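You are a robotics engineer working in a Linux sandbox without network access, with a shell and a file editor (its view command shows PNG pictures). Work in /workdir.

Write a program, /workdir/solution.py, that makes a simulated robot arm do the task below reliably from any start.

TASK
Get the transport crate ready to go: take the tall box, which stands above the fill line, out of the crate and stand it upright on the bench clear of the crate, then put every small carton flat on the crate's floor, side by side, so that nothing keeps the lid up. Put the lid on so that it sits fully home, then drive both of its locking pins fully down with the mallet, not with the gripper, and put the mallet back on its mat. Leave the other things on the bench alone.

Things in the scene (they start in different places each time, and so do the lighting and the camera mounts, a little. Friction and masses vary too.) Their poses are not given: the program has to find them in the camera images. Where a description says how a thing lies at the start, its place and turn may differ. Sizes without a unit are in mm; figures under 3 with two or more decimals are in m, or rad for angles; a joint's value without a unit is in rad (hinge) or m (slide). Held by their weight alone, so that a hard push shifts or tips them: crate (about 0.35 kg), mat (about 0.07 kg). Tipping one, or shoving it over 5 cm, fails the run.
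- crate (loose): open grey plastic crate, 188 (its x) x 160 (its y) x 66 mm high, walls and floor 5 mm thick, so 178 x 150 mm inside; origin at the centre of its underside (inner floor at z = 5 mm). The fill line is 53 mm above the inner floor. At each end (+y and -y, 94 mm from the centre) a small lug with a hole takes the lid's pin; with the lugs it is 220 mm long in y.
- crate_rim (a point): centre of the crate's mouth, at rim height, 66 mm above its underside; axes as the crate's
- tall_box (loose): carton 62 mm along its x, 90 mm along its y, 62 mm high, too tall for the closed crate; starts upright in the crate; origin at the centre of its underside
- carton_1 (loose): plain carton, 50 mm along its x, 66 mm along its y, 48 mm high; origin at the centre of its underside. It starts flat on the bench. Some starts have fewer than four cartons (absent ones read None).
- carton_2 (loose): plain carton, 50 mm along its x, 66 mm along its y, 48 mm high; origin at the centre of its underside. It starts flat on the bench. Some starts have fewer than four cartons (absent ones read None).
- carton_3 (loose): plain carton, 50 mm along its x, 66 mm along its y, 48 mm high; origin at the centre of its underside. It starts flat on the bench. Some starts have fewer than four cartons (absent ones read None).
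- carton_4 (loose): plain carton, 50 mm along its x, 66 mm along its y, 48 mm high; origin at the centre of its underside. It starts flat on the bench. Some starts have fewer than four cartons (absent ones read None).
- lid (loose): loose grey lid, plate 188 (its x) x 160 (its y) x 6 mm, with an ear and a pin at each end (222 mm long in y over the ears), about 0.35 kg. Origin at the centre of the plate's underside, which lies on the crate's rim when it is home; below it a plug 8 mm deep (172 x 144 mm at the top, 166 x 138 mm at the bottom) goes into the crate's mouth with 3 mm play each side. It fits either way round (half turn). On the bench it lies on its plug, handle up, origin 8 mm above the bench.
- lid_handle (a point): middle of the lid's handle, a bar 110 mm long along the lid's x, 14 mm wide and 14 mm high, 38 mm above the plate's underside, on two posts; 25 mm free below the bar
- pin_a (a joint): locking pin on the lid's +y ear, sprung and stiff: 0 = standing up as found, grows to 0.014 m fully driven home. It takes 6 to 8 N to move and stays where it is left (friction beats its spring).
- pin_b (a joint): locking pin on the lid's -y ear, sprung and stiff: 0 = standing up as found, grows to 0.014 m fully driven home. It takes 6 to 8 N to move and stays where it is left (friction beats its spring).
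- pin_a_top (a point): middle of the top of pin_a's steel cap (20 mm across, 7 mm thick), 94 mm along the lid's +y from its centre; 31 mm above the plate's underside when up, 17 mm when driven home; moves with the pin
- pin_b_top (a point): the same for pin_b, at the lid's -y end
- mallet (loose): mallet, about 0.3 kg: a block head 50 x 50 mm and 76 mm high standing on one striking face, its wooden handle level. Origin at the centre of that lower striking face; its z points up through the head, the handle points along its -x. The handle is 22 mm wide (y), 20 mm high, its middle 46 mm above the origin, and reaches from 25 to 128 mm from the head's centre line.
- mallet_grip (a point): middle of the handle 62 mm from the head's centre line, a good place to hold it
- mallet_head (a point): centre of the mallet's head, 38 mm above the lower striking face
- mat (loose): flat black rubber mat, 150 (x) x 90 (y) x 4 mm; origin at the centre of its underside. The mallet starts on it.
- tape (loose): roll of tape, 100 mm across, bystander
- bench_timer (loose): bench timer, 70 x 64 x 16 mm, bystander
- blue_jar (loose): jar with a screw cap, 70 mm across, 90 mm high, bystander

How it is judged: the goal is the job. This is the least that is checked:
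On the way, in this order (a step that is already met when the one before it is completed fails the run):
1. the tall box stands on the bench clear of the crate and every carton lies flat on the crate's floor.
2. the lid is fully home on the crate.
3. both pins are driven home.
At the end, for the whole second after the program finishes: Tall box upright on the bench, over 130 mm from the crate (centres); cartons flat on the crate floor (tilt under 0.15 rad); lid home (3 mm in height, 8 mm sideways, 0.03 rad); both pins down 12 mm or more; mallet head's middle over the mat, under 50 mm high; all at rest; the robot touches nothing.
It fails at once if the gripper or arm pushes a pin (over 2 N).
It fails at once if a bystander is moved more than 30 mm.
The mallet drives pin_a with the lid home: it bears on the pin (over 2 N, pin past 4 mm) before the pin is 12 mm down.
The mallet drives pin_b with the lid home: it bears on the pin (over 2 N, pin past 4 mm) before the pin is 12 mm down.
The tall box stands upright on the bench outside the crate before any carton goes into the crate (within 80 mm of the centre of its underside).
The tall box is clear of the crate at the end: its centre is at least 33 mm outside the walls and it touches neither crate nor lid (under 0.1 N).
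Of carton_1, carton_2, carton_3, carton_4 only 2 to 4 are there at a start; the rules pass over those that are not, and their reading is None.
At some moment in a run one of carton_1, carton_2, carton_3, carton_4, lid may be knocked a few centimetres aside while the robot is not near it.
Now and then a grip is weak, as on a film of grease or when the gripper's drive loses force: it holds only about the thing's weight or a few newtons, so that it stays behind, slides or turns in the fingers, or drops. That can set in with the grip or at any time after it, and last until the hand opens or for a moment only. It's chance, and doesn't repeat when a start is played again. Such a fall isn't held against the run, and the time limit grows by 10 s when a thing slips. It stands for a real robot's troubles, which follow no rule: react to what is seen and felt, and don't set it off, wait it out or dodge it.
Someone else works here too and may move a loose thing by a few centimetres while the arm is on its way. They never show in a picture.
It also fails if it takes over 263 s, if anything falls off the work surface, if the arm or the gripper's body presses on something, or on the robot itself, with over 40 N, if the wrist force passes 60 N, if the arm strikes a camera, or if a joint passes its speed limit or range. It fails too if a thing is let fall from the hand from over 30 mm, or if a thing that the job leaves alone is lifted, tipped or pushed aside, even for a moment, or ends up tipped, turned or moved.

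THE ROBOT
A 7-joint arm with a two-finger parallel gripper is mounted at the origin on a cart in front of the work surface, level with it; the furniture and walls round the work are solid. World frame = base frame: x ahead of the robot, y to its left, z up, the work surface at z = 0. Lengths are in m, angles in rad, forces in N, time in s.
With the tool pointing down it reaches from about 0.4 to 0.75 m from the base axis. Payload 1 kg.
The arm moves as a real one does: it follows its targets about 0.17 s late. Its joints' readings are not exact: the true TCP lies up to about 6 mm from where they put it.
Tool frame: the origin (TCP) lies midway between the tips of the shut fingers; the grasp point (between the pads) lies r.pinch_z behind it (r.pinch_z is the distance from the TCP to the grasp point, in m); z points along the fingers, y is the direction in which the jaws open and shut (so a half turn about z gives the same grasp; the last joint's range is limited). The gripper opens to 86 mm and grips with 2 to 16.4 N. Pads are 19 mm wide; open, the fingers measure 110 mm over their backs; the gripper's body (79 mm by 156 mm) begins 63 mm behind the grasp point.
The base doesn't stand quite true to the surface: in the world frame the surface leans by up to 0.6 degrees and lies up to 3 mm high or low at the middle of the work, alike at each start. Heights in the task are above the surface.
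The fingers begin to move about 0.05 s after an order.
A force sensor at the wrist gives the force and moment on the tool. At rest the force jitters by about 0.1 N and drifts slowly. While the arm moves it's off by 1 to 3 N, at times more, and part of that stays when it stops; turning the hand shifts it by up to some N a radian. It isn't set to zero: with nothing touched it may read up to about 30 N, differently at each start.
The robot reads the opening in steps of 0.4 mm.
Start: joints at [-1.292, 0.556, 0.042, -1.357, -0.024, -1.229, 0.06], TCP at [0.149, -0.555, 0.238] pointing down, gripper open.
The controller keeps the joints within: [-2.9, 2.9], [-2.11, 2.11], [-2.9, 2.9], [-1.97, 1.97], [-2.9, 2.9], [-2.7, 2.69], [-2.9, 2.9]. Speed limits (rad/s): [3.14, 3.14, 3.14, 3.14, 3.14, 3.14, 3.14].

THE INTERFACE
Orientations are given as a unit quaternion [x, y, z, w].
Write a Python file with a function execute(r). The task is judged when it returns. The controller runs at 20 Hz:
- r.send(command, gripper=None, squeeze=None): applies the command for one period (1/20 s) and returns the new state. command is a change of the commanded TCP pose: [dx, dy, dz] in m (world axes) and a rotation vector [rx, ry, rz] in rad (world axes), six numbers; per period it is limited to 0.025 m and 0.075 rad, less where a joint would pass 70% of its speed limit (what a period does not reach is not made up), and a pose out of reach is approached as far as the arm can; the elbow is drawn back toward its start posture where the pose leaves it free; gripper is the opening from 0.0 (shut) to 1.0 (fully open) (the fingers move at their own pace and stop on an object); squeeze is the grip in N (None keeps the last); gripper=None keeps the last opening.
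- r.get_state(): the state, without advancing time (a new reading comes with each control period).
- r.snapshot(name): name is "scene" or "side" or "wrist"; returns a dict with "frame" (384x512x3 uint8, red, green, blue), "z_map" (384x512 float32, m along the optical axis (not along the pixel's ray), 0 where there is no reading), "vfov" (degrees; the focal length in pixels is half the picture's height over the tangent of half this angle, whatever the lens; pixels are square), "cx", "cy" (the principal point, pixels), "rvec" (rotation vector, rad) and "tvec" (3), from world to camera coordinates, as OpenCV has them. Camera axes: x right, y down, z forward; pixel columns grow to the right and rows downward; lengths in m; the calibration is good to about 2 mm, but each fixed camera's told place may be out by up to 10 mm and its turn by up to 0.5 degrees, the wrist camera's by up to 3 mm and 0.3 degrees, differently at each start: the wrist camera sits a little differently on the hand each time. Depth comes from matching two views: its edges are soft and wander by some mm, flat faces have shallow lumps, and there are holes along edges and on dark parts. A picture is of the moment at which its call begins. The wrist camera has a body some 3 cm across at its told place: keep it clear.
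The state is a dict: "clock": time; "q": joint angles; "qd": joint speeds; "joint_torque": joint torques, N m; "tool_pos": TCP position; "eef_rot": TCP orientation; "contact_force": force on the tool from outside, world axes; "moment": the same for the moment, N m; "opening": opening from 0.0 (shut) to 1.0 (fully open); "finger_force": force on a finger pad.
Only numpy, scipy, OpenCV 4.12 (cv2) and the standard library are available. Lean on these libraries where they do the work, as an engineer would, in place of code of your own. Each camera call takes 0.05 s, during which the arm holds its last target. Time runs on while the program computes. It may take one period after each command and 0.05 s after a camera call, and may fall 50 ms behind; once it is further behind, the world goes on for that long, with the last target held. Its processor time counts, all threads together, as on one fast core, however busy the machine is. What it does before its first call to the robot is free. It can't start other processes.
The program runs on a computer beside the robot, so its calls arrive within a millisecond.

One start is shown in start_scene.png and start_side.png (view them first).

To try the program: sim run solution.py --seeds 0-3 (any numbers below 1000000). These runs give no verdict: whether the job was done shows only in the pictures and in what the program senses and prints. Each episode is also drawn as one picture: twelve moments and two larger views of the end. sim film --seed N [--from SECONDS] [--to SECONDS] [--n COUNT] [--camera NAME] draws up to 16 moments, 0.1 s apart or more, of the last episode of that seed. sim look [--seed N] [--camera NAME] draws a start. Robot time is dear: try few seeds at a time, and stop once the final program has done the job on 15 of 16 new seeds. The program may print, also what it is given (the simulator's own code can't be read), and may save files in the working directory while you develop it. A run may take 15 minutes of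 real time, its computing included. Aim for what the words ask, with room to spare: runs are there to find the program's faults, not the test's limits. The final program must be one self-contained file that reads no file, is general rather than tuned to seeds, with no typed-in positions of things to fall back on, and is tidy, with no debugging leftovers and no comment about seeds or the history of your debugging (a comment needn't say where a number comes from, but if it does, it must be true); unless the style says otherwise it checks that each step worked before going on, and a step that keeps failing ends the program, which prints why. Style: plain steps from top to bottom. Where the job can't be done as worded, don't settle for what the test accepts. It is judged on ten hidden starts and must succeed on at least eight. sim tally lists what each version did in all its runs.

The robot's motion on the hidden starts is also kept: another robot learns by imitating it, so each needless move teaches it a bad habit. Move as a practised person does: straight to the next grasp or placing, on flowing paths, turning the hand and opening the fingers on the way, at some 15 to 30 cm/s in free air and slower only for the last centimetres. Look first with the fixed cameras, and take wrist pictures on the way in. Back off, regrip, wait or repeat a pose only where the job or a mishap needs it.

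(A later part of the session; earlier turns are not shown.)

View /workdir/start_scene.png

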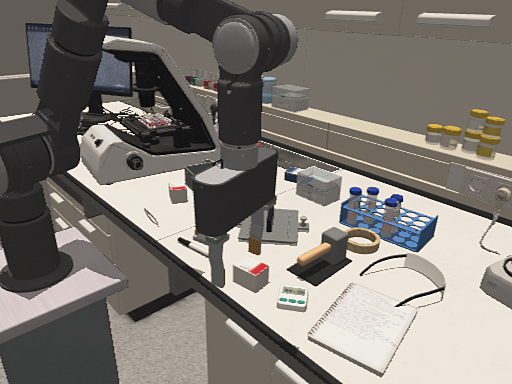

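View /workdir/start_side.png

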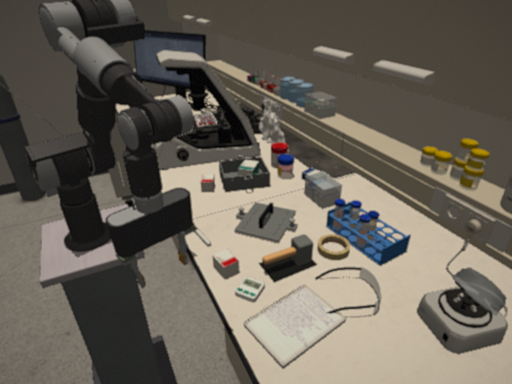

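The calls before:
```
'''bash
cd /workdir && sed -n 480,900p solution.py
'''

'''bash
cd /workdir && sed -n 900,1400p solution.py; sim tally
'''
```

```text

    def release(self):
        self.load = None
        self.move_fingers(self.gap() + 0.014)
        self.next_pitch = 0.0

    def solids(self):
        """Points of the hand and its load, as they are now and as they are about to be."""
        parts = []
        for pitch in {self.pitch, (self.pitch + self.next_pitch) / 2, self.next_pitch}:
            parts += [pitched(np.vstack([BODY, fingers(self.gap())]), pitch),
                      self.load.undersides(pitch) if self.load else fingers(self.next_opening)]
        return np.vstack(parts)

    def hang(self):
        return self.load.hang(self.next_pitch)

    def poses_over(self, xy, yaws, beyond=0.0):
        """Hand poses (x, y, yaw) that put the load's origin over xy, or `beyond` it along its x."""
        back = self.load.origin(self.next_pitch)[0] - self.load.facing * beyond
        return np.c_[xy[0] - back * np.cos(yaws), xy[1] - back * np.sin(yaws), yaws]


# ---------------------------------------------------------------- the map of the bench

def focal_length(shot):
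    return shot["z_map"].shape[0] / 2 / np.tan(np.radians(shot["vfov"]) / 2)


def point_cloud(shot, slack, stride=1):
    """World points, brightness and saturation of the pixels that are not on depth edges."""
    depth = shot["z_map"]
    nearest = cv2.erode(np.where(depth > 0, depth, 9), np.ones((7, 7), np.uint8))
    farthest = cv2.dilate(depth, np.ones((3, 3), np.uint8))
    good = (depth > 0) & (np.maximum(depth - nearest, farthest - depth) < slack * depth)
    v, u = np.multiply(np.nonzero(good[::stride, ::stride]), stride)
    z, f = depth[v, u], focal_length(shot)
    points = np.stack([(u - shot["cx"]) / f * z, (v - shot["cy"]) / f * z, z], 1)
    points = (points - shot["tvec"]) @ Rotation.from_rotvec(shot["rvec"]).as_matrix()
    return (points, cv2.cvtColor(shot["frame"], cv2.COLOR_RGB2GRAY)[v, u],
            cv2.cvtColor(shot["frame"], cv2.COLOR_RGB2HSV)[v, u, 1] / 255)


def bench_plane(points, grey, plane, bands, bright=200.0):
    """The bench's plane and brightness in one picture; the given ones if it shows too little."""
    points, grey = points[::5], grey[::5]
    off = points[:, 2] - points[:, :2] @ plane[:2] - plane[2]
    near = (np.abs(off) < 0.025) & (np.linalg.norm(points[:, :2], axis=1) < REACH[1] + 0.1)
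    if near.sum() < 300:
        return plane, bright
    bright = np.percentile(grey[near], 80)
    near &= grey > 0.72 * bright
    found = fit_plane(points[near], plane + [0, 0, np.percentile(off[near], 35)], bands)
    return (found if np.abs(found[:2]).max() < 0.03 else plane), bright


def rasterize(xy, *layers):
    """For each layer of values the greatest in each map cell, NaN where there is none."""
    index = np.ravel_multi_index(cells(xy), MAP_SIZE)
    grids = np.full((len(layers), *MAP_SIZE), -9, np.float32)
    for grid, values in zip(grids, layers):
        np.maximum.at(grid.reshape(-1), index, values.astype(np.float32))
    grids[:, [0, -1]] = grids[:, :, [0, -1]] = -9
    return np.where(grids > -9, grids, np.nan)


def fill_holes(grid, radius):
    known = np.fmax(grid, -9)
    filled = np.where(known > -9, known, cv2.dilate(known, disc(radius)))
    return np.where(filled > -9, filled, np.nan)


def fit_shape(grid, bands, near, reach, period):
    """The pose within `reach` of `near` at which a shape's bands best match a map.

    Returns it with the share of the first band that has been seen, and the share of all seen
    points that agree with their bands.
    """
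    points = np.vstack([band[0] for band in bands])
    layer = np.concatenate([np.full(len(band[0]), k) for k, band in enumerate(bands)])
    radius = np.linalg.norm(points, axis=1).max()
    steps = int(np.ceil(reach / CELL / 2))
    half = 2 * (steps + int(radius / CELL / 2) + 2)
    centre = CELL_XY[cells(near)]
    span = CELL * np.arange(-half, half + 1)
    window = grid[np.ix_(*cells(centre + span[:, None]))]
    known = np.isfinite(window).astype(np.float32)
    weight = cv2.GaussianBlur(known, (0, 0), 0.8)
    votes = np.stack([cv2.GaussianBlur(2 * ((window > low) & (window <= high)) - known, (0, 0), 0.8)
                      for _, low, high in bands])
    votes, weight = votes / np.maximum(weight, 0.5), weight / np.maximum(weight, 0.5)

    # Try all shifts and turns on a coarse grid, then polish the best.
    few = slice(None, None, len(points) // 160 + 1)
    yaws = near[2] + np.linspace(-period / 2, period / 2, int(period * radius / 0.006) + 3)
    spots = np.rint((to_world(np.outer(yaws, [0, 0, 1]), points[few]) / CELL + half) / 2)
    i, j = np.moveaxis(spots.astype(int) - steps, -1, 0)
    shifted = sliding_window_view((100 * votes[:, ::2, ::2]).astype(np.int8),
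                                  (2 * steps + 1,) * 2, axis=(1, 2))
    scores = shifted[layer[few], i, j].sum(1, dtype=np.int16)
    k, i, j = np.unravel_index(scores.argmax(), scores.shape)
    guess = np.array([2 * CELL * (i - steps), 2 * CELL * (j - steps), yaws[k]])

    def sample(image, pose, rows=0):
        i, j = (to_world(pose, points) / CELL + half).T
        return ndimage.map_coordinates(image.reshape(-1, len(span)), [i + rows, j], order=1)

    simplex = guess + np.vstack([np.zeros(3), np.diag([0.003, 0.003, 0.003 / radius])])
    best = optimize.minimize(lambda pose: -sample(votes, pose, layer * len(span)).mean(), guess,
                             method="Nelder-Mead",
                             options={"initial_simplex": simplex, "maxfev": 60})
    seen = sample(weight, best.x)
    pose = np.r_[best.x[:2] + centre, near[2] + wrap(best.x[2] - near[2], period)]
    return pose, seen[layer == 0].mean(), (1 - best.fun / max(seen.mean(), 1e-3)) / 2


class Bench:
    """What is known of the bench: heights, shades (1 = bare bench) and saturation on a grid."""

    def __init__(self, arm):
        self.arm = arm
        self.plane, self.bright = np.zeros(3), 200.0
        self.fine, self.saturation = np.full((2, *MAP_SIZE), np.nan, np.float32)
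        self.rough, self.shade = self.look_from_afar()
        self.tall = np.where(morph(self.rough > 0.1, cv2.MORPH_OPEN, 0.01), self.rough, 0)
        self.tall_distance = distance_to(self.tall > 0)
        self.camera_error = self.measure_camera_error()
        self.merge()

    def look_from_afar(self):
        """Heights and shades as the two fixed cameras see them."""
        found = []
        for name in ("scene", "side"):
            points, grey, _ = point_cloud(self.arm.r.snapshot(name), 0.06)
            plane, bright = bench_plane(points, grey, np.zeros(3), (0.025, 0.012, 0.006))
            height = points[:, 2] - points[:, :2] @ plane[:2] - plane[2]
            keep = (height > -0.02) & (height < 0.48)      # below the wall cupboards
            keep &= np.linalg.norm(points[:, :2] - self.arm.pose[:2], axis=1) > 0.13
            found.append(rasterize(points[keep], height[keep], grey[keep] / bright))
        return [fill_holes(grid, 0.006) for grid in np.fmax(*found)]

    def measure_camera_error(self):
        """How far off the wrist camera shows the open fingers, whose place is known."""
        state = self.arm.r.get_state()
        points = point_cloud(self.arm.r.snapshot("wrist"), 0.1)[0]
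        x, y, z = ((points - state["tool_pos"]) @ hand_axes(state)).T
        shank = (z > 0.045) & (z < 0.065) & (x > 0.003) & (x < 0.02) & (np.abs(y) < 0.07)
        front = np.median(x[shank])
        shank &= np.abs(x - front) < 0.001
        middle = np.mean([np.percentile(y[shank & (y * side > 0)], [5, 95]) for side in (1, -1)])
        return np.array([front - PAD_WIDTH / 2, middle, 0.0])

    def look(self, wide=False):
        """Put a wrist picture into the map. Returns its points near the hand, in its frame.

        A wide view also renews the bench's plane, which takes up the arm's errors in height.
        """
        state = self.arm.r.get_state()
        shot = self.arm.r.snapshot("wrist")
        points, grey, saturation = point_cloud(shot, 0.04, 2)
        axes = hand_axes(state)
        points -= axes @ self.camera_error
        local = (points - state["tool_pos"]) @ axes
        hand = (np.abs(local[:, :2]) < [0.05, 0.09]).all(1) & (local[:, 2] > -0.008)
        if self.arm.load:
            held = self.arm.load.undersides(0.0)
            hand |= ((np.abs(local[:, :2]) < np.abs(held[:, :2]).max(0) + 0.012).all(1)
                     & (local[:, 2] > held[:, 2].min() - 0.006))
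        if wide:
            bare = ~hand & ~(self.fine > 0.003)[cells(points)]
            self.plane, self.bright = bench_plane(points[bare], grey[bare], self.plane,
                                                  (0.004, 0.0025, 0.0015), self.bright)
        height = points[:, 2] - self.level(points)
        keep = ~hand & (height > -0.02)
        seen = rasterize(points[keep], height[keep], grey[keep] / self.bright, saturation[keep])

        gone = self.seen_through(shot)
        self.fine[gone] = self.rough[gone] = np.nan
        known = np.isfinite(seen[0])
        self.rough[morph(known, cv2.MORPH_DILATE, 0.004)] = np.nan
        known &= ~(self.fine > np.maximum(seen[0] + 0.008, 0.02))   # seen under an overhang
        for grid, new in zip((self.fine, self.shade, self.saturation), seen):
            np.copyto(grid, new, where=known)
        self.merge()
        return local[(np.abs(local) < [0.15, 0.12, 0.09]).all(1)]

    def seen_through(self, shot):
        """Cells whose top the picture shows to be no longer there."""
        i, j = np.nonzero((self.height > 0.01) & (self.tall == 0) & (CELL_RANGE < 0.8))
        tops = np.c_[CELL_XY[i, j], self.height[i, j] + self.level(CELL_XY[i, j])]
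        x, y, z = (tops @ Rotation.from_rotvec(shot["rvec"]).as_matrix().T + shot["tvec"]).T
        scale = focal_length(shot) / np.maximum(z, 1e-3)
        depth = shot["z_map"]
        depth = np.where(depth > 0, depth, cv2.dilate(depth, np.ones((3, 3), np.uint8)))
        depth = ndimage.map_coordinates(depth, [y * scale + shot["cy"], x * scale + shot["cx"]],
                                        order=0)
        gone = np.zeros(MAP_SIZE, bool)
        gone[i, j] = (z > 0.05) & (depth > z + 0.01)
        return gone

    def merge(self):
        fine = fill_holes(self.fine, 0.004)
        self.is_fine = np.isfinite(fine)
        self.height = np.where(self.is_fine, fine, self.rough)

    def level(self, xy):
        """World z of the bench."""
        return np.asarray(xy)[..., :2] @ self.plane[:2] + self.plane[2]

    def set_height(self, mask, height):
        """Note a change that the robot has made itself."""
        self.fine[mask], self.rough[mask] = height, np.nan
        self.merge()

    def height_of(self, pose, points):
        """Median height over some points of a thing."""
        return np.median(np.nan_to_num(self.height[cells(to_world(pose, points))]))

    def obstacles(self):
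        """Heights to keep clear of; what no camera has seen may hide a carton."""
        return np.maximum(np.where(np.isnan(self.height), CARTON.top, self.height), self.tall)


def room(poses, height, solids, obstacles):
    """Sideways room round the hand's points at each pose, with the TCP at a height."""
    least = np.full(len(poses), 0.1)
    levels = np.floor(solids[:, 2] / 0.01 + 0.01)
    for level in np.unique(levels):
        points = solids[levels == level]
        distance = distance_to(obstacles > height + points[:, 2].min() - 0.004)
        least = np.minimum(least, distance[cells(to_world(poses, points))].min(-1))
    return least


# ---------------------------------------------------------------- finding things

@dataclass
class Sighting:
    """Where a thing lies, brought up to date from the map on request."""
    thing: Thing
    pose: np.ndarray
    base: float = 0.0               # height of its underside
    reach: float = 0.08             # how far round the last pose it is looked for
    agreement: float = 0.8          # the least that counts as a match
    slope: tuple = (0.0, 0.0)       # of its top, along the world's x and y
    right_way_up: bool = True
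    exact: bool = False             # the wrist camera has made it out
    sure: bool = False              # ... and saw it well at the last update

    def fit(self, grid):
        if self.leans():
            grid = grid - (CELL_XY - self.pose[:2]) @ self.slope
        return fit_shape(grid - self.base, self.thing.shape, self.pose, self.reach,
                         self.thing.period)

    def move_to(self, pose):
        self.base += (pose - self.pose)[:2] @ self.slope
        self.pose, self.exact = pose, True

    def update(self, bench):
        pose, seen, agrees = self.fit(bench.fine)
        found = seen > 0.45 and agrees > self.agreement
        self.sure = found and seen > 0.7
        if found:
            self.move_to(pose)
        return found

    def confirm(self):
        if not self.sure:
            raise Mishap(f"the {self.thing.name} is not lying as it was last seen")

    def leans(self):
        return any(self.slope)

    def stands_on(self, height):
        return self.right_way_up and not self.leans() and abs(self.base - height) < 0.003

    def turn_crosswise(self):
        self.thing, self.pose = crosswise(self.thing), self.pose + [0, 0, np.pi / 2]


def guess_place(bench, heights, size, ruled_out=False):
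    """Rough pose of a grey thing: the square of its size with most grey cells of its heights."""
    mask = (bench.shade < 0.65) & (bench.height > heights[0]) & (bench.height < heights[1])
    mask &= (bench.tall_distance > 0.02) & ~np.asarray(ruled_out)
    n = int(size / CELL)
    density = cv2.blur(cv2.blur(mask.astype(np.float32), (n, n)), (n // 2, n // 2))
    density[CELL_RANGE > REACH[1]] = 0
    return np.r_[CELL_XY[np.unravel_index(density.argmax(), MAP_SIZE)], 0.0]


class Scene:
    """The arm, the map, and what is known of the job's things."""

    def __init__(self, r):
        self.arm = Arm(r)
        self.bench = Bench(self.arm)
        crate = guess_place(self.bench, (0.03, 0.08), 0.17)
        self.crate = Sighting(CRATE, crate, agreement=0.74)
        self.tall_box = Sighting(TALL_BOX, crate.copy(), FLOOR, reach=0.05, agreement=0.85)
        self.lid = self.mallet = self.mat = None    # looked for once the crate is known
        self.carton = None                          # the one being dealt with
        self.pins_up = [1, -1]                      # ends of the crate, as signs of its y
        self.lifted = None                          # a thing lifted and not yet seen down again
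        self.without_lifted = None                  # the heights while it was in the hand

    def crate_and_box(self):
        return (CRATE.mask(self.crate.pose, 0.008)
                | self.tall_box.thing.mask(self.tall_box.pose, 0.008))

    def guess_lid(self):
        self.lid = Sighting(LID, guess_place(self.bench, (0.006, 0.04), 0.16, self.crate_and_box()))

    def guess_mallet(self):
        head = guess_place(self.bench, (0.065, 0.095), 0.045, self.crate_and_box())
        self.mallet, self.mat = Sighting(MALLET, head, MAT_TOP - 0.001), head.copy()


def newcomers(scene):
    """Masks of what has appeared on the map since the thing last lifted was in the hand."""
    bench = scene.bench
    new = bench.is_fine & (bench.height > np.nan_to_num(scene.without_lifted) + 0.005)
    new &= (np.linalg.norm(CELL_XY - scene.arm.pose[:2], axis=-1) < 0.3) & (bench.tall == 0)
    return blobs(morph(morph(new, cv2.MORPH_OPEN, 0.006), cv2.MORPH_CLOSE, 0.01), 0.001)[:3]


def find_fallen(scene, least_seen):
    """Find the thing last lifted among the newcomers, however it lies. True if it was found."""
    bench, sighting = scene.bench, scene.lifted
    matches = []
    for blob in newcomers(scene):
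        points = np.c_[CELL_XY[blob], bench.fine[blob]][np.isfinite(bench.fine[blob])]
        centre = points[:, :2].mean(0)
        plane = largest_plane(points[::len(points) // 1000 + 1] - [*centre, 0])
        slope = tuple(plane[:2]) if np.hypot(*plane[:2]) > 0.03 else (0.0, 0.0)
        for thing in WAYS_TO_LIE[sighting.thing.name]:
            for top in {block.top for block in thing.blocks}:
                trial = Sighting(thing, np.r_[centre, 0.0], plane[2] - top, slope=slope,
                                 reach=min(0.08, thing.blocks[0].sx * 0.6))
                pose, seen, agrees = trial.fit(bench.fine)
                trial.move_to(pose)
                if agrees > 0.7 and trial.base > -0.004 - 0.03 * np.hypot(*slope):
                    matches.append((agrees * min(seen, 0.9) * min(blob.sum(), 700), seen, trial))
    _, seen, found = max(matches, key=lambda match: match[0], default=(0, 0, None))
    if seen < least_seen:
        return False
    sighting.thing, sighting.pose, sighting.slope = found.thing, found.pose, found.slope
    sighting.base, sighting.reach, sighting.agreement = found.base, 0.04, 0.7
    if len(found.thing.blocks) == 1:    # a box: its top is the face with the coloured band
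        face = cells(to_world(found.pose, found.thing.blocks[0].points(0.003, 0.004)))
        sighting.right_way_up = (found.thing in (TALL_BOX, CARTON)
                                 and 0.08 < np.mean(bench.saturation[face] > 0.42) < 0.6)
    scene.lifted = None
    return True


def carton_lumps(bench, where):
    """Middles of the lumps that are about as high as a carton."""
    lumps = (bench.height > 0.033) & (bench.height < 0.062) & where
    return [CELL_XY[blob].mean(0) for blob in blobs(morph(lumps, cv2.MORPH_OPEN, 0.012), 0.0009)]


def loose_cartons(scene):
    bench = scene.bench
    blurred = footprint(scene.lid.pose, circle(0.06)) | footprint(scene.mallet.pose, circle(0.04))
    others = scene.crate_and_box() | (blurred & ~bench.is_fine) | (bench.tall_distance < 0.03)
    return carton_lumps(bench, ~others & (CELL_RANGE < REACH[1] + 0.02))


def find_mat(scene):
    """Fit the mat, which is thin and black. True if it was made out."""
    bench = scene.bench
    shades = np.where(bench.fine < 0.0015, 1.0, np.where(bench.fine < 0.009, bench.shade, np.nan))
    pose, seen, agrees = fit_shape(shades, MAT_SHADES, scene.mat, 0.09, np.pi)
    if found := seen > 0.3 and agrees > 0.8:
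        scene.mat = pose
    return found


# ---------------------------------------------------------------- moving about

def lowest_safe(scene, path):
    """The lowest z at each point of a path at which hand and load clear what is on the bench."""
    solids = scene.arm.solids()
    obstacles = cv2.dilate(np.minimum(scene.bench.obstacles(), 0.115), disc(PATH_GAP))
    heights = (obstacles[cells(to_world(path, solids))] - solids[:, 2]).max(-1)
    return heights + PATH_GAP + scene.bench.level(path)


def plan_arc(scene, goal, rise):
    """Up, over and down to the goal, with corners as round as the things below allow."""
    start = scene.arm.pose
    length = max(np.linalg.norm(goal[:2] - start[:2]), 1e-4)
    corner = min(length / 2, 0.08)
    t = np.linspace(0, 1, 16)
    along = np.r_[corner * t ** 2, np.linspace(corner, length - corner, 22)[1:-1],
                  length - corner * t[::-1] ** 2]
    path = start + np.outer(along / length, goal - start)

    # Turn the hand where it swings clear of tall things.
    swing = np.linalg.norm(scene.arm.solids()[:, :2], axis=1).max()
    free = np.clip((scene.bench.tall_distance[cells(path)] - swing) / 0.03, 0.02, 1)
    progress = np.cumsum(np.r_[0, np.diff(along) + 1e-9] * free)
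    share = progress / progress[-1]
    path[:, 3] = start[3] + (goal[3] - start[3]) * (share + ease(share)) / 2

    safe = lowest_safe(scene, path)
    cruise = max(safe.max(), goal[2]) + min(0.022, corner)
    path[:, 2] = cruise
    fall = (1 - t[:-1]) ** 2
    for part, end in ((slice(0, 15), start[2] + rise), (slice(-1, -16, -1), goal[2])):
        path[part, 2] -= fall * np.clip(cruise - end, 0, ((cruise - safe[part]) / fall).min())
    path[:, 2] += max(start[2] - cruise, 0) * (1 - (along / length) ** 3)
    return np.vstack([start, path, goal])


def check_load(scene, points):
    """See how the load sits in the hand now."""
    arm = scene.arm
    load = arm.load.measured(points)
    if load is None:
```

```text
    if load is None:
        raise Mishap(f"the {arm.load.thing.name} cannot be made out between the fingers")
    if np.abs(load.shift - arm.load.shift).max() < 0.003 and abs(load.turn - arm.load.turn) < 0.1:
        scene.without_lifted = scene.bench.height
    arm.load = load


def fly(scene, aim):
    """Travel to just above where the approach begins, looking and re-aiming on the way.

    aim() gives the final hand pose and the z at which hand or load first comes between other
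    things. Its last answer is returned.
    """
    arm = scene.arm

    def hover():
        return np.r_[goal[:2], max(entry + 0.02, RIM + 0.01), goal[3]]

    goal, entry = aim()
    path = plan_arc(scene, hover(), 0.0 if arm.speed else 0.01)
    for _ in range(15):
        length = resample(path)[1][-1]
        leave = 0.0 if length < 0.14 else max(0.09, length - 0.16)
        path = arm.follow(path, SPEED, NEAR_SPEED, leave, force_limit=14.0)
        if path is None:
            raise Mishap("the hand met something on its way")
        if leave == 0:
            arm.finish_shaping()
        points = scene.bench.look(wide=True)
        if arm.load:
            check_load(scene, points)
        goal, entry = aim()
        if leave == 0 and np.linalg.norm((hover() - arm.pose) * [1, 1, 1, 0.1]) < 0.02:
            return goal, entry
        path, s = resample(path)
        path += np.outer(ease(s / (0.85 * s[-1])), hover() - path[-1])
        sideways = np.linalg.norm(path[:, :2] - goal[:2], axis=1) > 0.01
        if (sideways & (lowest_safe(scene, path) > path[:, 2] + PATH_GAP)).any():
            path = plan_arc(scene, hover(), 0.0)
    raise Mishap("the hand's goal keeps shifting")


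def come_down(arm, goal, entry, end_speed=0.0):
    """Line up above the entry height, then go straight down. False if stopped by a touch."""
    arm.finish_shaping()
    lined_up = np.r_[goal[:2], min(entry + 0.01, arm.pose[2]), goal[3]]
    u = np.linspace(0, 1, 10)
    path = arm.pose + np.outer(u * (2 - u), lined_up - arm.pose)
    path[:, 2] = arm.pose[2] + u * u * (lined_up[2] - arm.pose[2])
    return arm.follow(np.vstack([path, goal]), NEAR_SPEED, end_speed, force_limit=7.0) is not None


def yaw_options(xy, yaw, period=np.pi):
    """The hand yaws, a period apart, that the last joint can take at a place."""
    turns = wrap(yaw - bearing(xy), period) + period * np.arange(-12, 13)
    return bearing(xy) + turns[np.abs(turns) <= YAW_RANGE]


def best_hand_pose(scene, poses, height, last, load_over=None, extra_cost=0.0):
    """Of some hand poses (x, y, yaw), the one that leaves room and needs least turning.

    Given the area that the load is meant to come down on, its room elsewhere counts too.
    """
    arm, obstacles = scene.arm, scene.bench.obstacles()
    spare = room(poses, height, pitched(BODY, arm.next_pitch), obstacles)
    if load_over is not None:
        spare = np.minimum(spare, room(poses, height + 0.008, arm.load.undersides(arm.next_pitch),
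                                       np.where(load_over, 0, obstacles)))
    turning = np.abs(poses[:, 2] - (arm.pose if last is None else last)[3])
    cost = turning + 0.2 * np.abs(poses[:, 2] - bearing(poses)) + extra_cost
    x, y, yaw = poses[np.argmin(cost + 250 * np.maximum(0.022 - spare, 0))]
    return np.array([x, y, scene.bench.level([x, y]) + height, yaw])


# ---------------------------------------------------------------- picking and placing

def finger_plan(bench, sighting):
    """The opening and sideways shift that best fit the fingers in beside a thing, and the room."""
    thing, pose = sighting.thing, sighting.pose
    obstacles = np.where(thing.mask(pose, 0.005), 0, bench.fine)
    plays = np.arange(0.002, min(0.0125, (FULL_OPENING - thing.width) / 2), 0.001)
    chosen, rooms = [], []
    for side in (1, -1):
        faces = np.c_[np.full(len(plays), thing.grip_x), side * (thing.width / 2 + plays)]
        spare = room(at_z(to_world(pose, faces), pose[2]), sighting.base + thing.grip_height,
                     finger(side, 0.0), obstacles)
        spare = np.minimum(spare, plays)
        chosen.append(plays[spare.argmax()])
        rooms.append(spare.max())
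    return thing.width + sum(chosen), (chosen[0] - chosen[1]) / 2, min(rooms)


def way_out(bench, sighting):
    """The sideways step that takes a thing out from under whatever overhangs it."""
    thing, pose = sighting.thing, sighting.pose
    own = np.zeros(MAP_SIZE)
    for block in thing.blocks:
        own[footprint(pose, block.points(), 0.008)] = sighting.base + block.top
    above = thing.mask(pose) & morph(bench.fine > own + 0.008, cv2.MORPH_OPEN, 0.002)
    if sighting.leans() or sighting.base > 0.003 or above.sum() < 15:
        return np.zeros(2)
    away = pose[:2] - CELL_XY[above].mean(0)
    depth = distance_to(~thing.mask(pose))[above].max()
    return away / np.linalg.norm(away) * (1.4 * depth + 0.006)


def pick(scene, sighting, before_aiming=lambda: None):
    """Fly to a thing, grip it, and lift it far enough to see that it has come along."""
    arm, bench = scene.arm, scene.bench
    goal = None

    def aim():
        nonlocal goal
        before_aiming()
        sighting.update(bench)
        thing, pose = sighting.thing, sighting.pose
        if not sighting.exact:
            poses = np.array([[*pose[:2], np.clip(arm.pose[3] - bearing(pose), -1, 1)]])
            poses[:, 2] += bearing(pose)
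            arm.next_opening = min(thing.width + 0.024, FULL_OPENING)
        else:
            arm.next_opening, shift, _ = finger_plan(bench, sighting)
            xy = to_world(pose, [[thing.grip_x, shift]])[0]
            poses = np.array([[*xy, yaw] for yaw in yaw_options(xy, pose[2])])
        base = sighting.base + (poses[0, :2] - pose[:2]) @ sighting.slope
        goal = best_hand_pose(scene, poses, base + thing.grip_height, goal)
        top = max(base + thing.top + 0.05 * np.hypot(*sighting.slope), RIM * (base > 0.003))
        return goal, bench.level(goal) + top

    goal, entry = fly(scene, aim)
    sighting.confirm()
    thing = sighting.thing
    if not come_down(arm, goal, entry):
        raise Mishap(f"the fingers touched something on their way down to the {thing.name}")
    arm.move_fingers(0.0)
    if abs(arm.gap() - thing.width) > 0.006:
        raise Mishap(f"the fingers did not close squarely on the {thing.name}")

    facing = 1 if np.cos(sighting.pose[2] - goal[3]) > 0 else -1
    shift = np.array([to_local(goal, sighting.pose)[0, 0], 0.0, -thing.grip_height])
    turn = np.arctan(to_world([0, 0, -goal[3]], [sighting.slope])[0, 0])
    arm.load = gripped = Load(thing, facing, shift, turn, arm.gap())
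    sideways = way_out(bench, sighting)
    bench.set_height(thing.mask(sighting.pose, 0.005), min(max(sighting.base, 0.0), FLOOR))
    scene.lifted, scene.without_lifted = sighting, bench.height
    if sideways.any():
        arm.follow([goal + [0, 0, 0.003, 0], goal + [*sideways, 0.003, 0]], NEAR_SPEED)
    down = arm.pose.copy()
    arm.rise(0.03, NEAR_SPEED)
    check_load(scene, bench.look())
    slid = gripped.shift[2] - arm.load.shift[2] > 0.005 or abs(arm.load.turn - turn) > 0.08
    if slid and not sighting.leans():
        arm.halt()
        arm.follow([down], TOUCH_SPEED * 2, force_limit=7.0)
        arm.release()
        raise Mishap(f"the grip on the {thing.name} did not hold")


def level_load(arm, slack=0.04):
    """Pitch the hand so that a load which has turned in the fingers hangs level."""
    if abs(arm.load.turn + arm.next_pitch) > slack:
        arm.next_pitch = np.clip(-arm.load.turn, -0.5, 0.5)


def set_down(scene, goal, entry):
    """Lower the load until it stands, let go, and see that it has stayed as it was put."""
    arm, bench, sighting = scene.arm, scene.bench, scene.lifted
    name = arm.load.thing.name
    base = goal[2] - bench.level(goal) - arm.hang()
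    if come_down(arm, goal + [0, 0, 0.006, 0], entry, TOUCH_SPEED):
        arm.follow([goal - [0, 0, 0.001, 0]], TOUCH_SPEED, force_limit=9.0)
    if arm.pose[2] > goal[2] + 0.003:
        check_load(scene, bench.look())
        if arm.pose[2] - bench.level(goal) - arm.hang() > base + 0.004:
            raise Mishap(f"the {name} came down on something")
    arm.step(arm.pose)
    load = arm.load
    arm.release()

    load = load.measured(bench.look()) if abs(arm.pitch) < STEEP else None
    if load is None or abs(load.turn + arm.pitch) * load.thing.blocks[0].sx > 0.005:
        return False
    origin = load.origin(arm.pitch)
    if abs(arm.state["tool_pos"][2] + origin[2] - bench.level(goal) - base) > 0.003:
        return False
    yaw = arm.pose[3] + (0.0 if load.facing > 0 else np.pi)
    sighting.pose = np.r_[to_world(arm.pose, [origin])[0], yaw]
    sighting.base, sighting.slope = base, (0.0, 0.0)
    for block in load.thing.blocks:
        bench.set_height(footprint(sighting.pose, block.points()), base + block.top)
    scene.lifted = None
    return True


def place(scene, aim):
    """Carry the load to where aim() says and leave it standing there."""
    name = scene.arm.load.thing.name
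    if not set_down(scene, *fly(scene, aim)):
        raise Mishap(f"the {name} did not stay as it was put")


def free_spot(scene, last):
    """A hand pose that stands the load on bare bench, well clear of everything."""
    arm, bench = scene.arm, scene.bench
    bare = np.where(bench.is_fine, (bench.height < 0.0035) & (bench.shade > 0.25),
                    (bench.height < 0.011) & (bench.shade > 0.45))
    distance = distance_to(~morph(bare, cv2.MORPH_CLOSE, 0.002))
    allowed = (CELL_RANGE > REACH[0]) & (CELL_RANGE < REACH[1]) & (distance > 0.035)
    spots = CELL_XY[::4, ::4][allowed[::4, ::4]]
    spots = spots[np.linalg.norm(spots - scene.crate.pose[:2], axis=1) > 0.17]
    steep = abs(arm.next_pitch) > STEEP
    reference = (arm.pose if last is None else last)[[0, 1, 3]]
    yaws = reference[2] + np.pi / 12 * (np.arange(-14, 15) if steep else np.arange(-6, 7))
    poses = np.c_[np.repeat(spots, len(yaws), 0), np.tile(yaws, len(spots))]
    if last is not None:
        poses = np.vstack([reference, poses])
    usable = np.abs(poses[:, 2] - bearing(poses)) < YAW_RANGE
    if steep:       # the wrist swings out: keep it well within reach and away from tall things
        wrist = to_world(poses, pitched(np.array([[0, 0, WRIST]]), arm.next_pitch))[:, 0]
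        usable &= np.abs(np.linalg.norm(wrist, axis=1) - 0.61) < 0.11
        usable &= bench.tall_distance[cells(wrist)] > 0.16
    poses = poses[usable]

    block = arm.load.thing.blocks[0]
    spare = distance[cells(to_world(poses, outline(block.sx, block.sy + 0.01, step=0.015)))].min(-1)
    cost = (np.linalg.norm(poses[:, :2] - reference[:2], axis=1)
            + 0.1 * np.abs(poses[:, 2] - reference[2])
            + 0.4 * (1 - np.minimum(spare / 0.035, 1)) ** 2)
    order = np.argsort(cost)
    poses = poses[order[spare[order] > 0.006]]
    hand = pitched(np.vstack([BODY, fingers(arm.gap() + 0.014)]), arm.next_pitch)
    for start in range(0, len(poses), 300):
        batch = poses[start:start + 300]
        for x, y, yaw in batch[room(batch, arm.hang(), hand, bench.obstacles()) > 0.012]:
            return np.array([x, y, bench.level([x, y]) + arm.hang(), yaw])
    raise GiveUp(f"there is no free place on the bench for the {arm.load.thing.name}")


def put_on_bench(scene, tip_over=False):
    """Stand the box in the hand on a free spot, or tip it onto its next face there."""
    arm, goal = scene.arm, None

    def aim():
        nonlocal goal
        if tip_over:
            arm.next_pitch = TIPPING_PITCH - arm.load.turn
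        else:
            level_load(arm)
        goal = free_spot(scene, goal)
        return goal, goal[2] + 0.02

    if not set_down(scene, *fly(scene, aim)):
        look_around(scene)


def look_around(scene):
    """Let go, rise for a wide view, and find the thing last lifted if it is not accounted for."""
    arm, bench = scene.arm, scene.bench
    if arm.opening == 0 and arm.gap() > 0.008 and arm.state["finger_force"] > 0.5:
        arm.release()
    arm.next_opening, arm.next_pitch = FULL_OPENING, 0.0
    view = np.r_[arm.pose[:2], LOOK_HEIGHT, arm.pose[3]]
    for least_seen in (0.85, 0.7, 0.6, 0.5):
        arm.follow([view], SPEED)
        arm.finish_shaping()
        arm.make_up()
        bench.look(wide=True)
        scene.crate.update(bench)
        if not scene.lifted or find_fallen(scene, least_seen):
            return
        # Go and look at the likeliest place from straight above, as nearly as there is room.
        places = [CELL_XY[blob].mean(0) for blob in newcomers(scene)] + [scene.lifted.pose[:2]]
        line = cells(np.linspace(places[0], arm.pose[:2], 30))
        roomy = (bench.tall_distance[line] > 0.1) & (np.abs(CELL_RANGE[line] - np.mean(REACH))
                                                     < np.ptp(REACH) / 2)
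        view[:2] = CELL_XY[line][roomy.argmax() if roomy.any() else -1]
    raise GiveUp(f"the {scene.lifted.thing.name} cannot be made out where it fell")


def stand_on_bench(scene, sighting, is_done):
    """Move a box to the bench, tipping it from face to face until its top is up."""
    squares = 0
    for _ in range(10):
        if not scene.arm.load:
            if is_done():
                return
            tip_over = not (sighting.right_way_up or sighting.leans())
            choose_grip(scene, sighting, tip_over, squares)
            squares += sighting.thing.period < np.pi
            pick(scene, sighting)
        put_on_bench(scene, not (sighting.right_way_up or sighting.leans()))
    raise GiveUp(f"the {sighting.thing.name} could not be stood the right way up")


def choose_grip(scene, sighting, tip_over, squares):
    """Decide across which sides to grip a box that is out of place."""
    other = replace(sighting)
    other.turn_crosswise()
    if other.thing.width > FULL_OPENING - 0.01:
        return
    here, there = finger_plan(scene.bench, sighting)[2], finger_plan(scene.bench, other)[2]
    if min(here, there) < 0.002 or not tip_over:
        change = there > here + 0.002
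    elif sighting.thing.period == np.pi:
        change = other.thing.width > sighting.thing.width
    else:       # square from above: every other time, change the axis of tipping
        same_axis = abs(wrap(sighting.pose[2] - scene.arm.pose[3], np.pi)) < np.pi / 4
        change = same_axis == (squares % 2 == 0)
    if change:
        sighting.turn_crosswise()


# ---------------------------------------------------------------- the steps

def take_out_tall_box(scene):
    tall_box, crate = scene.tall_box, scene.crate

    def find_crate():
        if crate.update(scene.bench) and not tall_box.exact:
            tall_box.pose = crate.pose.copy()

    def is_out():
        return tall_box.stands_on(0.0) and np.linalg.norm((tall_box.pose - crate.pose)[:2]) > 0.16

    if not scene.arm.load and tall_box.stands_on(FLOOR):
        pick(scene, tall_box, find_crate)
    stand_on_bench(scene, tall_box, is_out)
    scene.guess_lid()
    scene.guess_mallet()


def free_slot(scene):
    """The next place for a carton, in the crate's frame; None if there is no room for one."""
    bench, pose = scene.bench, scene.crate.pose
    inside = footprint(pose, patch(*CRATE_INSIDE) * 0.92)
    distance = distance_to(morph(inside & (bench.height > 0.02), cv2.MORPH_OPEN, 0.006)) - CELL
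    shifts = patch(0.028, 0.008, 0.002)
    in_gaps = [(outline(0.05, 0.066), 0.005), (patch(0.078, PAD_WIDTH, 0.005), 0.004)]
    rows = bench.tall_distance[cells(to_world(pose, SLOTS * [0, 1]))]
    for slot in SLOTS[np.lexsort((-np.linalg.norm(to_world(pose, SLOTS), axis=1), -rows))]:
        spots = slot + shifts
        cost, spare = np.linalg.norm(shifts, axis=1), np.full(len(spots), 0.1)
        for points, wanted in in_gaps:
            local = spots[:, None] + points
            to_walls = (np.divide(CRATE_INSIDE, 2) - np.abs(local)).min(-1)
            to_cartons = distance[cells(to_world(pose, local.reshape(-1, 2)))]
            gaps = np.minimum(to_walls, to_cartons.reshape(to_walls.shape)).min(-1)
            cost += 10 * np.maximum(wanted - gaps, 0)
            spare = np.minimum(spare, gaps)
        if spare[cost.argmin()] > 0.0015:
            return spots[cost.argmin()]
    return None


def worst_packed_carton(scene):
    """The carton in the crate that lies farthest from any of the slots."""
    crate = scene.crate.pose
    cartons = [Sighting(CARTON, np.r_[xy, 0.0], FLOOR, 0.04, 0.7)
               for xy in carton_lumps(scene.bench, footprint(crate, patch(*CRATE_INSIDE)))]
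    cartons = [carton for carton in cartons if carton.update(scene.bench)]
    if not cartons:
        raise GiveUp("there is no room in the crate for another carton")
    return max(cartons, key=lambda carton: (
        np.linalg.norm(SLOTS - to_local(crate, carton.pose), axis=1).min()
        + 0.03 * abs(wrap(carton.pose[2] - crate[2] - np.pi / 2, np.pi))))


def is_packed(scene, carton):
    inside = (np.abs(to_local(scene.crate.pose, carton.pose)) < np.divide(CRATE_INSIDE, 2)).all()
    return inside and carton.stands_on(FLOOR)


def next_carton(scene):
    """The nearest loose carton that the fingers can get at; None if all are in the crate."""
    cartons = [Sighting(CARTON, np.r_[xy, 0.0], reach=0.05) for xy in loose_cartons(scene)]
    if cartons and free_slot(scene) is None:
        return worst_packed_carton(scene)
    cartons.sort(key=lambda carton: np.linalg.norm(carton.pose[:2] - scene.arm.pose[:2]))
    for carton in cartons:
        if not carton.update(scene.bench) or finger_plan(scene.bench, carton)[2] > 0:
            return carton
    return cartons[0] if cartons else None


def pack_carton(scene):
    """Put one carton into the crate. False if there is none left."""
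    arm, bench, carton = scene.arm, scene.bench, scene.carton
    if carton and not is_packed(scene, carton) and not (arm.load and arm.load.thing is CARTON):
        stand_on_bench(scene, carton, lambda: carton.stands_on(0.0))
    if not arm.load:
        scene.carton = carton = next_carton(scene)
        if carton is None:
            return False
        if carton.exact and finger_plan(bench, carton)[2] == 0:
            choose_grip(scene, carton, False, 0)
        pick(scene, carton)
    if arm.load.thing is not CARTON or not carton.right_way_up or free_slot(scene) is None:
        put_on_bench(scene)
        return True
    goal = None

    def aim():
        nonlocal goal
        level_load(arm)
        scene.crate.update(bench)
        if (slot := free_slot(scene)) is None:
            raise Mishap("a carton in the crate lies in the way")
        xy = to_world(scene.crate.pose, [slot])[0]
        poses = arm.poses_over(xy, yaw_options(xy, scene.crate.pose[2] + np.pi / 2))
        goal = best_hand_pose(scene, poses, FLOOR + arm.hang(), goal)
        return goal, goal[2] + RIM - FLOOR

    place(scene, aim)
    return True


def pack_cartons(scene):
    for _ in range(4 + TRIES):
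        if not persist(scene, pack_carton):
            break
    else:
        raise GiveUp("the cartons keep ending up outside the crate")
    inside = footprint(scene.crate.pose, patch(*CRATE_INSIDE) * 0.85)
    if morph(inside & (scene.bench.fine > FILL_LINE), cv2.MORPH_OPEN, 0.006).any():
        raise GiveUp("something in the crate stands above the fill line")


def lid_is_home(scene):
    """Only with its plug in the crate's mouth can the lid lie level at this height there."""
    return (scene.lid.stands_on(LID_HOME)
            and np.linalg.norm((scene.lid.pose - scene.crate.pose)[:2]) < 0.05)


def put_lid_on(scene):
    arm, goal = scene.arm, None
    if not arm.load:
        if lid_is_home(scene):
            return
        if not scene.lid.update(scene.bench) and scene.lid.stands_on(0.0):
            scene.guess_lid()
        pick(scene, scene.lid)

    def aim():
        nonlocal goal
        level_load(arm)
        scene.crate.update(scene.bench)
        xy = scene.crate.pose[:2]
        poses = arm.poses_over(xy, yaw_options(xy, scene.crate.pose[2]))
        goal = best_hand_pose(scene, poses, LID_HOME + arm.hang(), goal)
        return goal, goal[2] + RIM - LID_HOME

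    place(scene, aim)


def pin_place(scene, end):
    yaw = scene.crate.pose[2] + wrap(scene.lid.pose[2] - scene.crate.pose[2], np.pi)
    return to_world(np.r_[scene.lid.pose[:2], yaw], [[0.0, end * PIN_OFFSET]])[0]


def pin_travel(scene, end):
    """How far the mallet's face, where it is lowest over a pin's cap, is below the raised pin."""
    arm, bench, pin = scene.arm, scene.bench, pin_place(scene, end)
    x, _, z = arm.load.origin(arm.pitch)
    slope = np.tan(arm.load.turn + arm.pitch)
    z += slope * (to_local(arm.pose, pin)[0, 0] - x) - 0.01 * abs(slope)
    plate = bench.height_of(scene.lid.pose, patch(0.16, 0.05, 0.004, 0.0, 0.0) + to_local(
        scene.lid.pose, pin) / 2) - LID.blocks[0].top
    return PIN_UP + (plate - LID_HOME) - (arm.state["tool_pos"][2] + z - bench.level(pin))


def drive_pin(scene, end):
    """Bring the mallet's face down on a pin and bear on it until it is felt to stop."""
    arm, bench, goal = scene.arm, scene.bench, None

    def aim():
        nonlocal goal
        if abs(arm.load.turn) > 0.3:
            raise Mishap("the mallet has turned in the fingers")
        level_load(arm, 0.1)
        scene.lid.update(bench)
        xy = pin_place(scene, end)
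        yaws = yaw_options(xy, (arm.pose if goal is None else goal)[3], np.pi / 12)
        # The nearer the pin is to the grip, the less it twists the handle in the fingers.
        poses = np.vstack([arm.poses_over(xy, yaws, beyond) for beyond in (0.009, 0.0, -0.009)])
        goal = best_hand_pose(scene, poses, PIN_DOWN + arm.hang(), goal,
                              LID.mask(scene.lid.pose, 0.006), np.repeat([0, 0.8, 2], len(yaws)))
        return goal, goal[2] + PIN_UP - PIN_DOWN

    goal, entry = fly(scene, aim)
    scene.lid.confirm()
    come_down(arm, np.r_[goal[:2], entry + 0.005, goal[3]], entry, TOUCH_SPEED)
    if arm.follow([goal - [0, 0, 0.002, 0]], TOUCH_SPEED, TOUCH_SPEED, force_limit=15.0) is not None:
        for _ in range(2):
            stopped = arm.follow([goal - [0, 0, 0.009, 0]], TOUCH_SPEED,
                                 force_limit=PIN_STOP_FORCE) is None
            check_load(scene, bench.look())
            if pin_travel(scene, end) > (0.0125 if stopped else 0.013):
                bench.set_height(footprint(np.r_[pin_place(scene, end), 0], circle(0.012)), PIN_DOWN)
                return
    raise Mishap("a pin did not go fully down")

version 1, cap.py: 4 runs, on seeds 0-3; peak wrist force 0 N, highest fall 0 mm, largest shift of a thing to be left alone 0 mm
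version 2, cap2.py: 2 runs, on seeds 0,3; peak wrist force 1 N, highest fall 0 mm, largest shift of a thing to be left alone 0 mm
version 3, cap.py: 16 runs, on seeds 0-15; peak wrist force 0 N, highest fall 0 mm, largest shift of a thing to be left alone 0 mm
version 4, cap3.py: 1 runs, on seeds 3; peak wrist force 1 N, highest fall 0 mm, largest shift of a thing to be left alone 0 mm
version 5, dbg.py: 2 runs, on seeds 3; peak wrist force 32 N, highest fall 0 mm, largest shift of a thing to be left alone 0 mm
version 6, dbg.py: 5 runs, on seeds 0-4; peak wrist force 11 N, highest fall 1 mm, largest shift of a thing to be left alone 0 mm
version 7, dbg.py: 7 runs, on seeds 4-10; peak wrist force 14 N, highest fall 0 mm, largest shift of a thing to be left alone 0 mm
version 8, dbg.py: 3 runs, on seeds 3; peak wrist force 15 N, highest fall 48 mm, largest shift of a thing to be left alone 0 mm
The program as it stands hasn't run.
```

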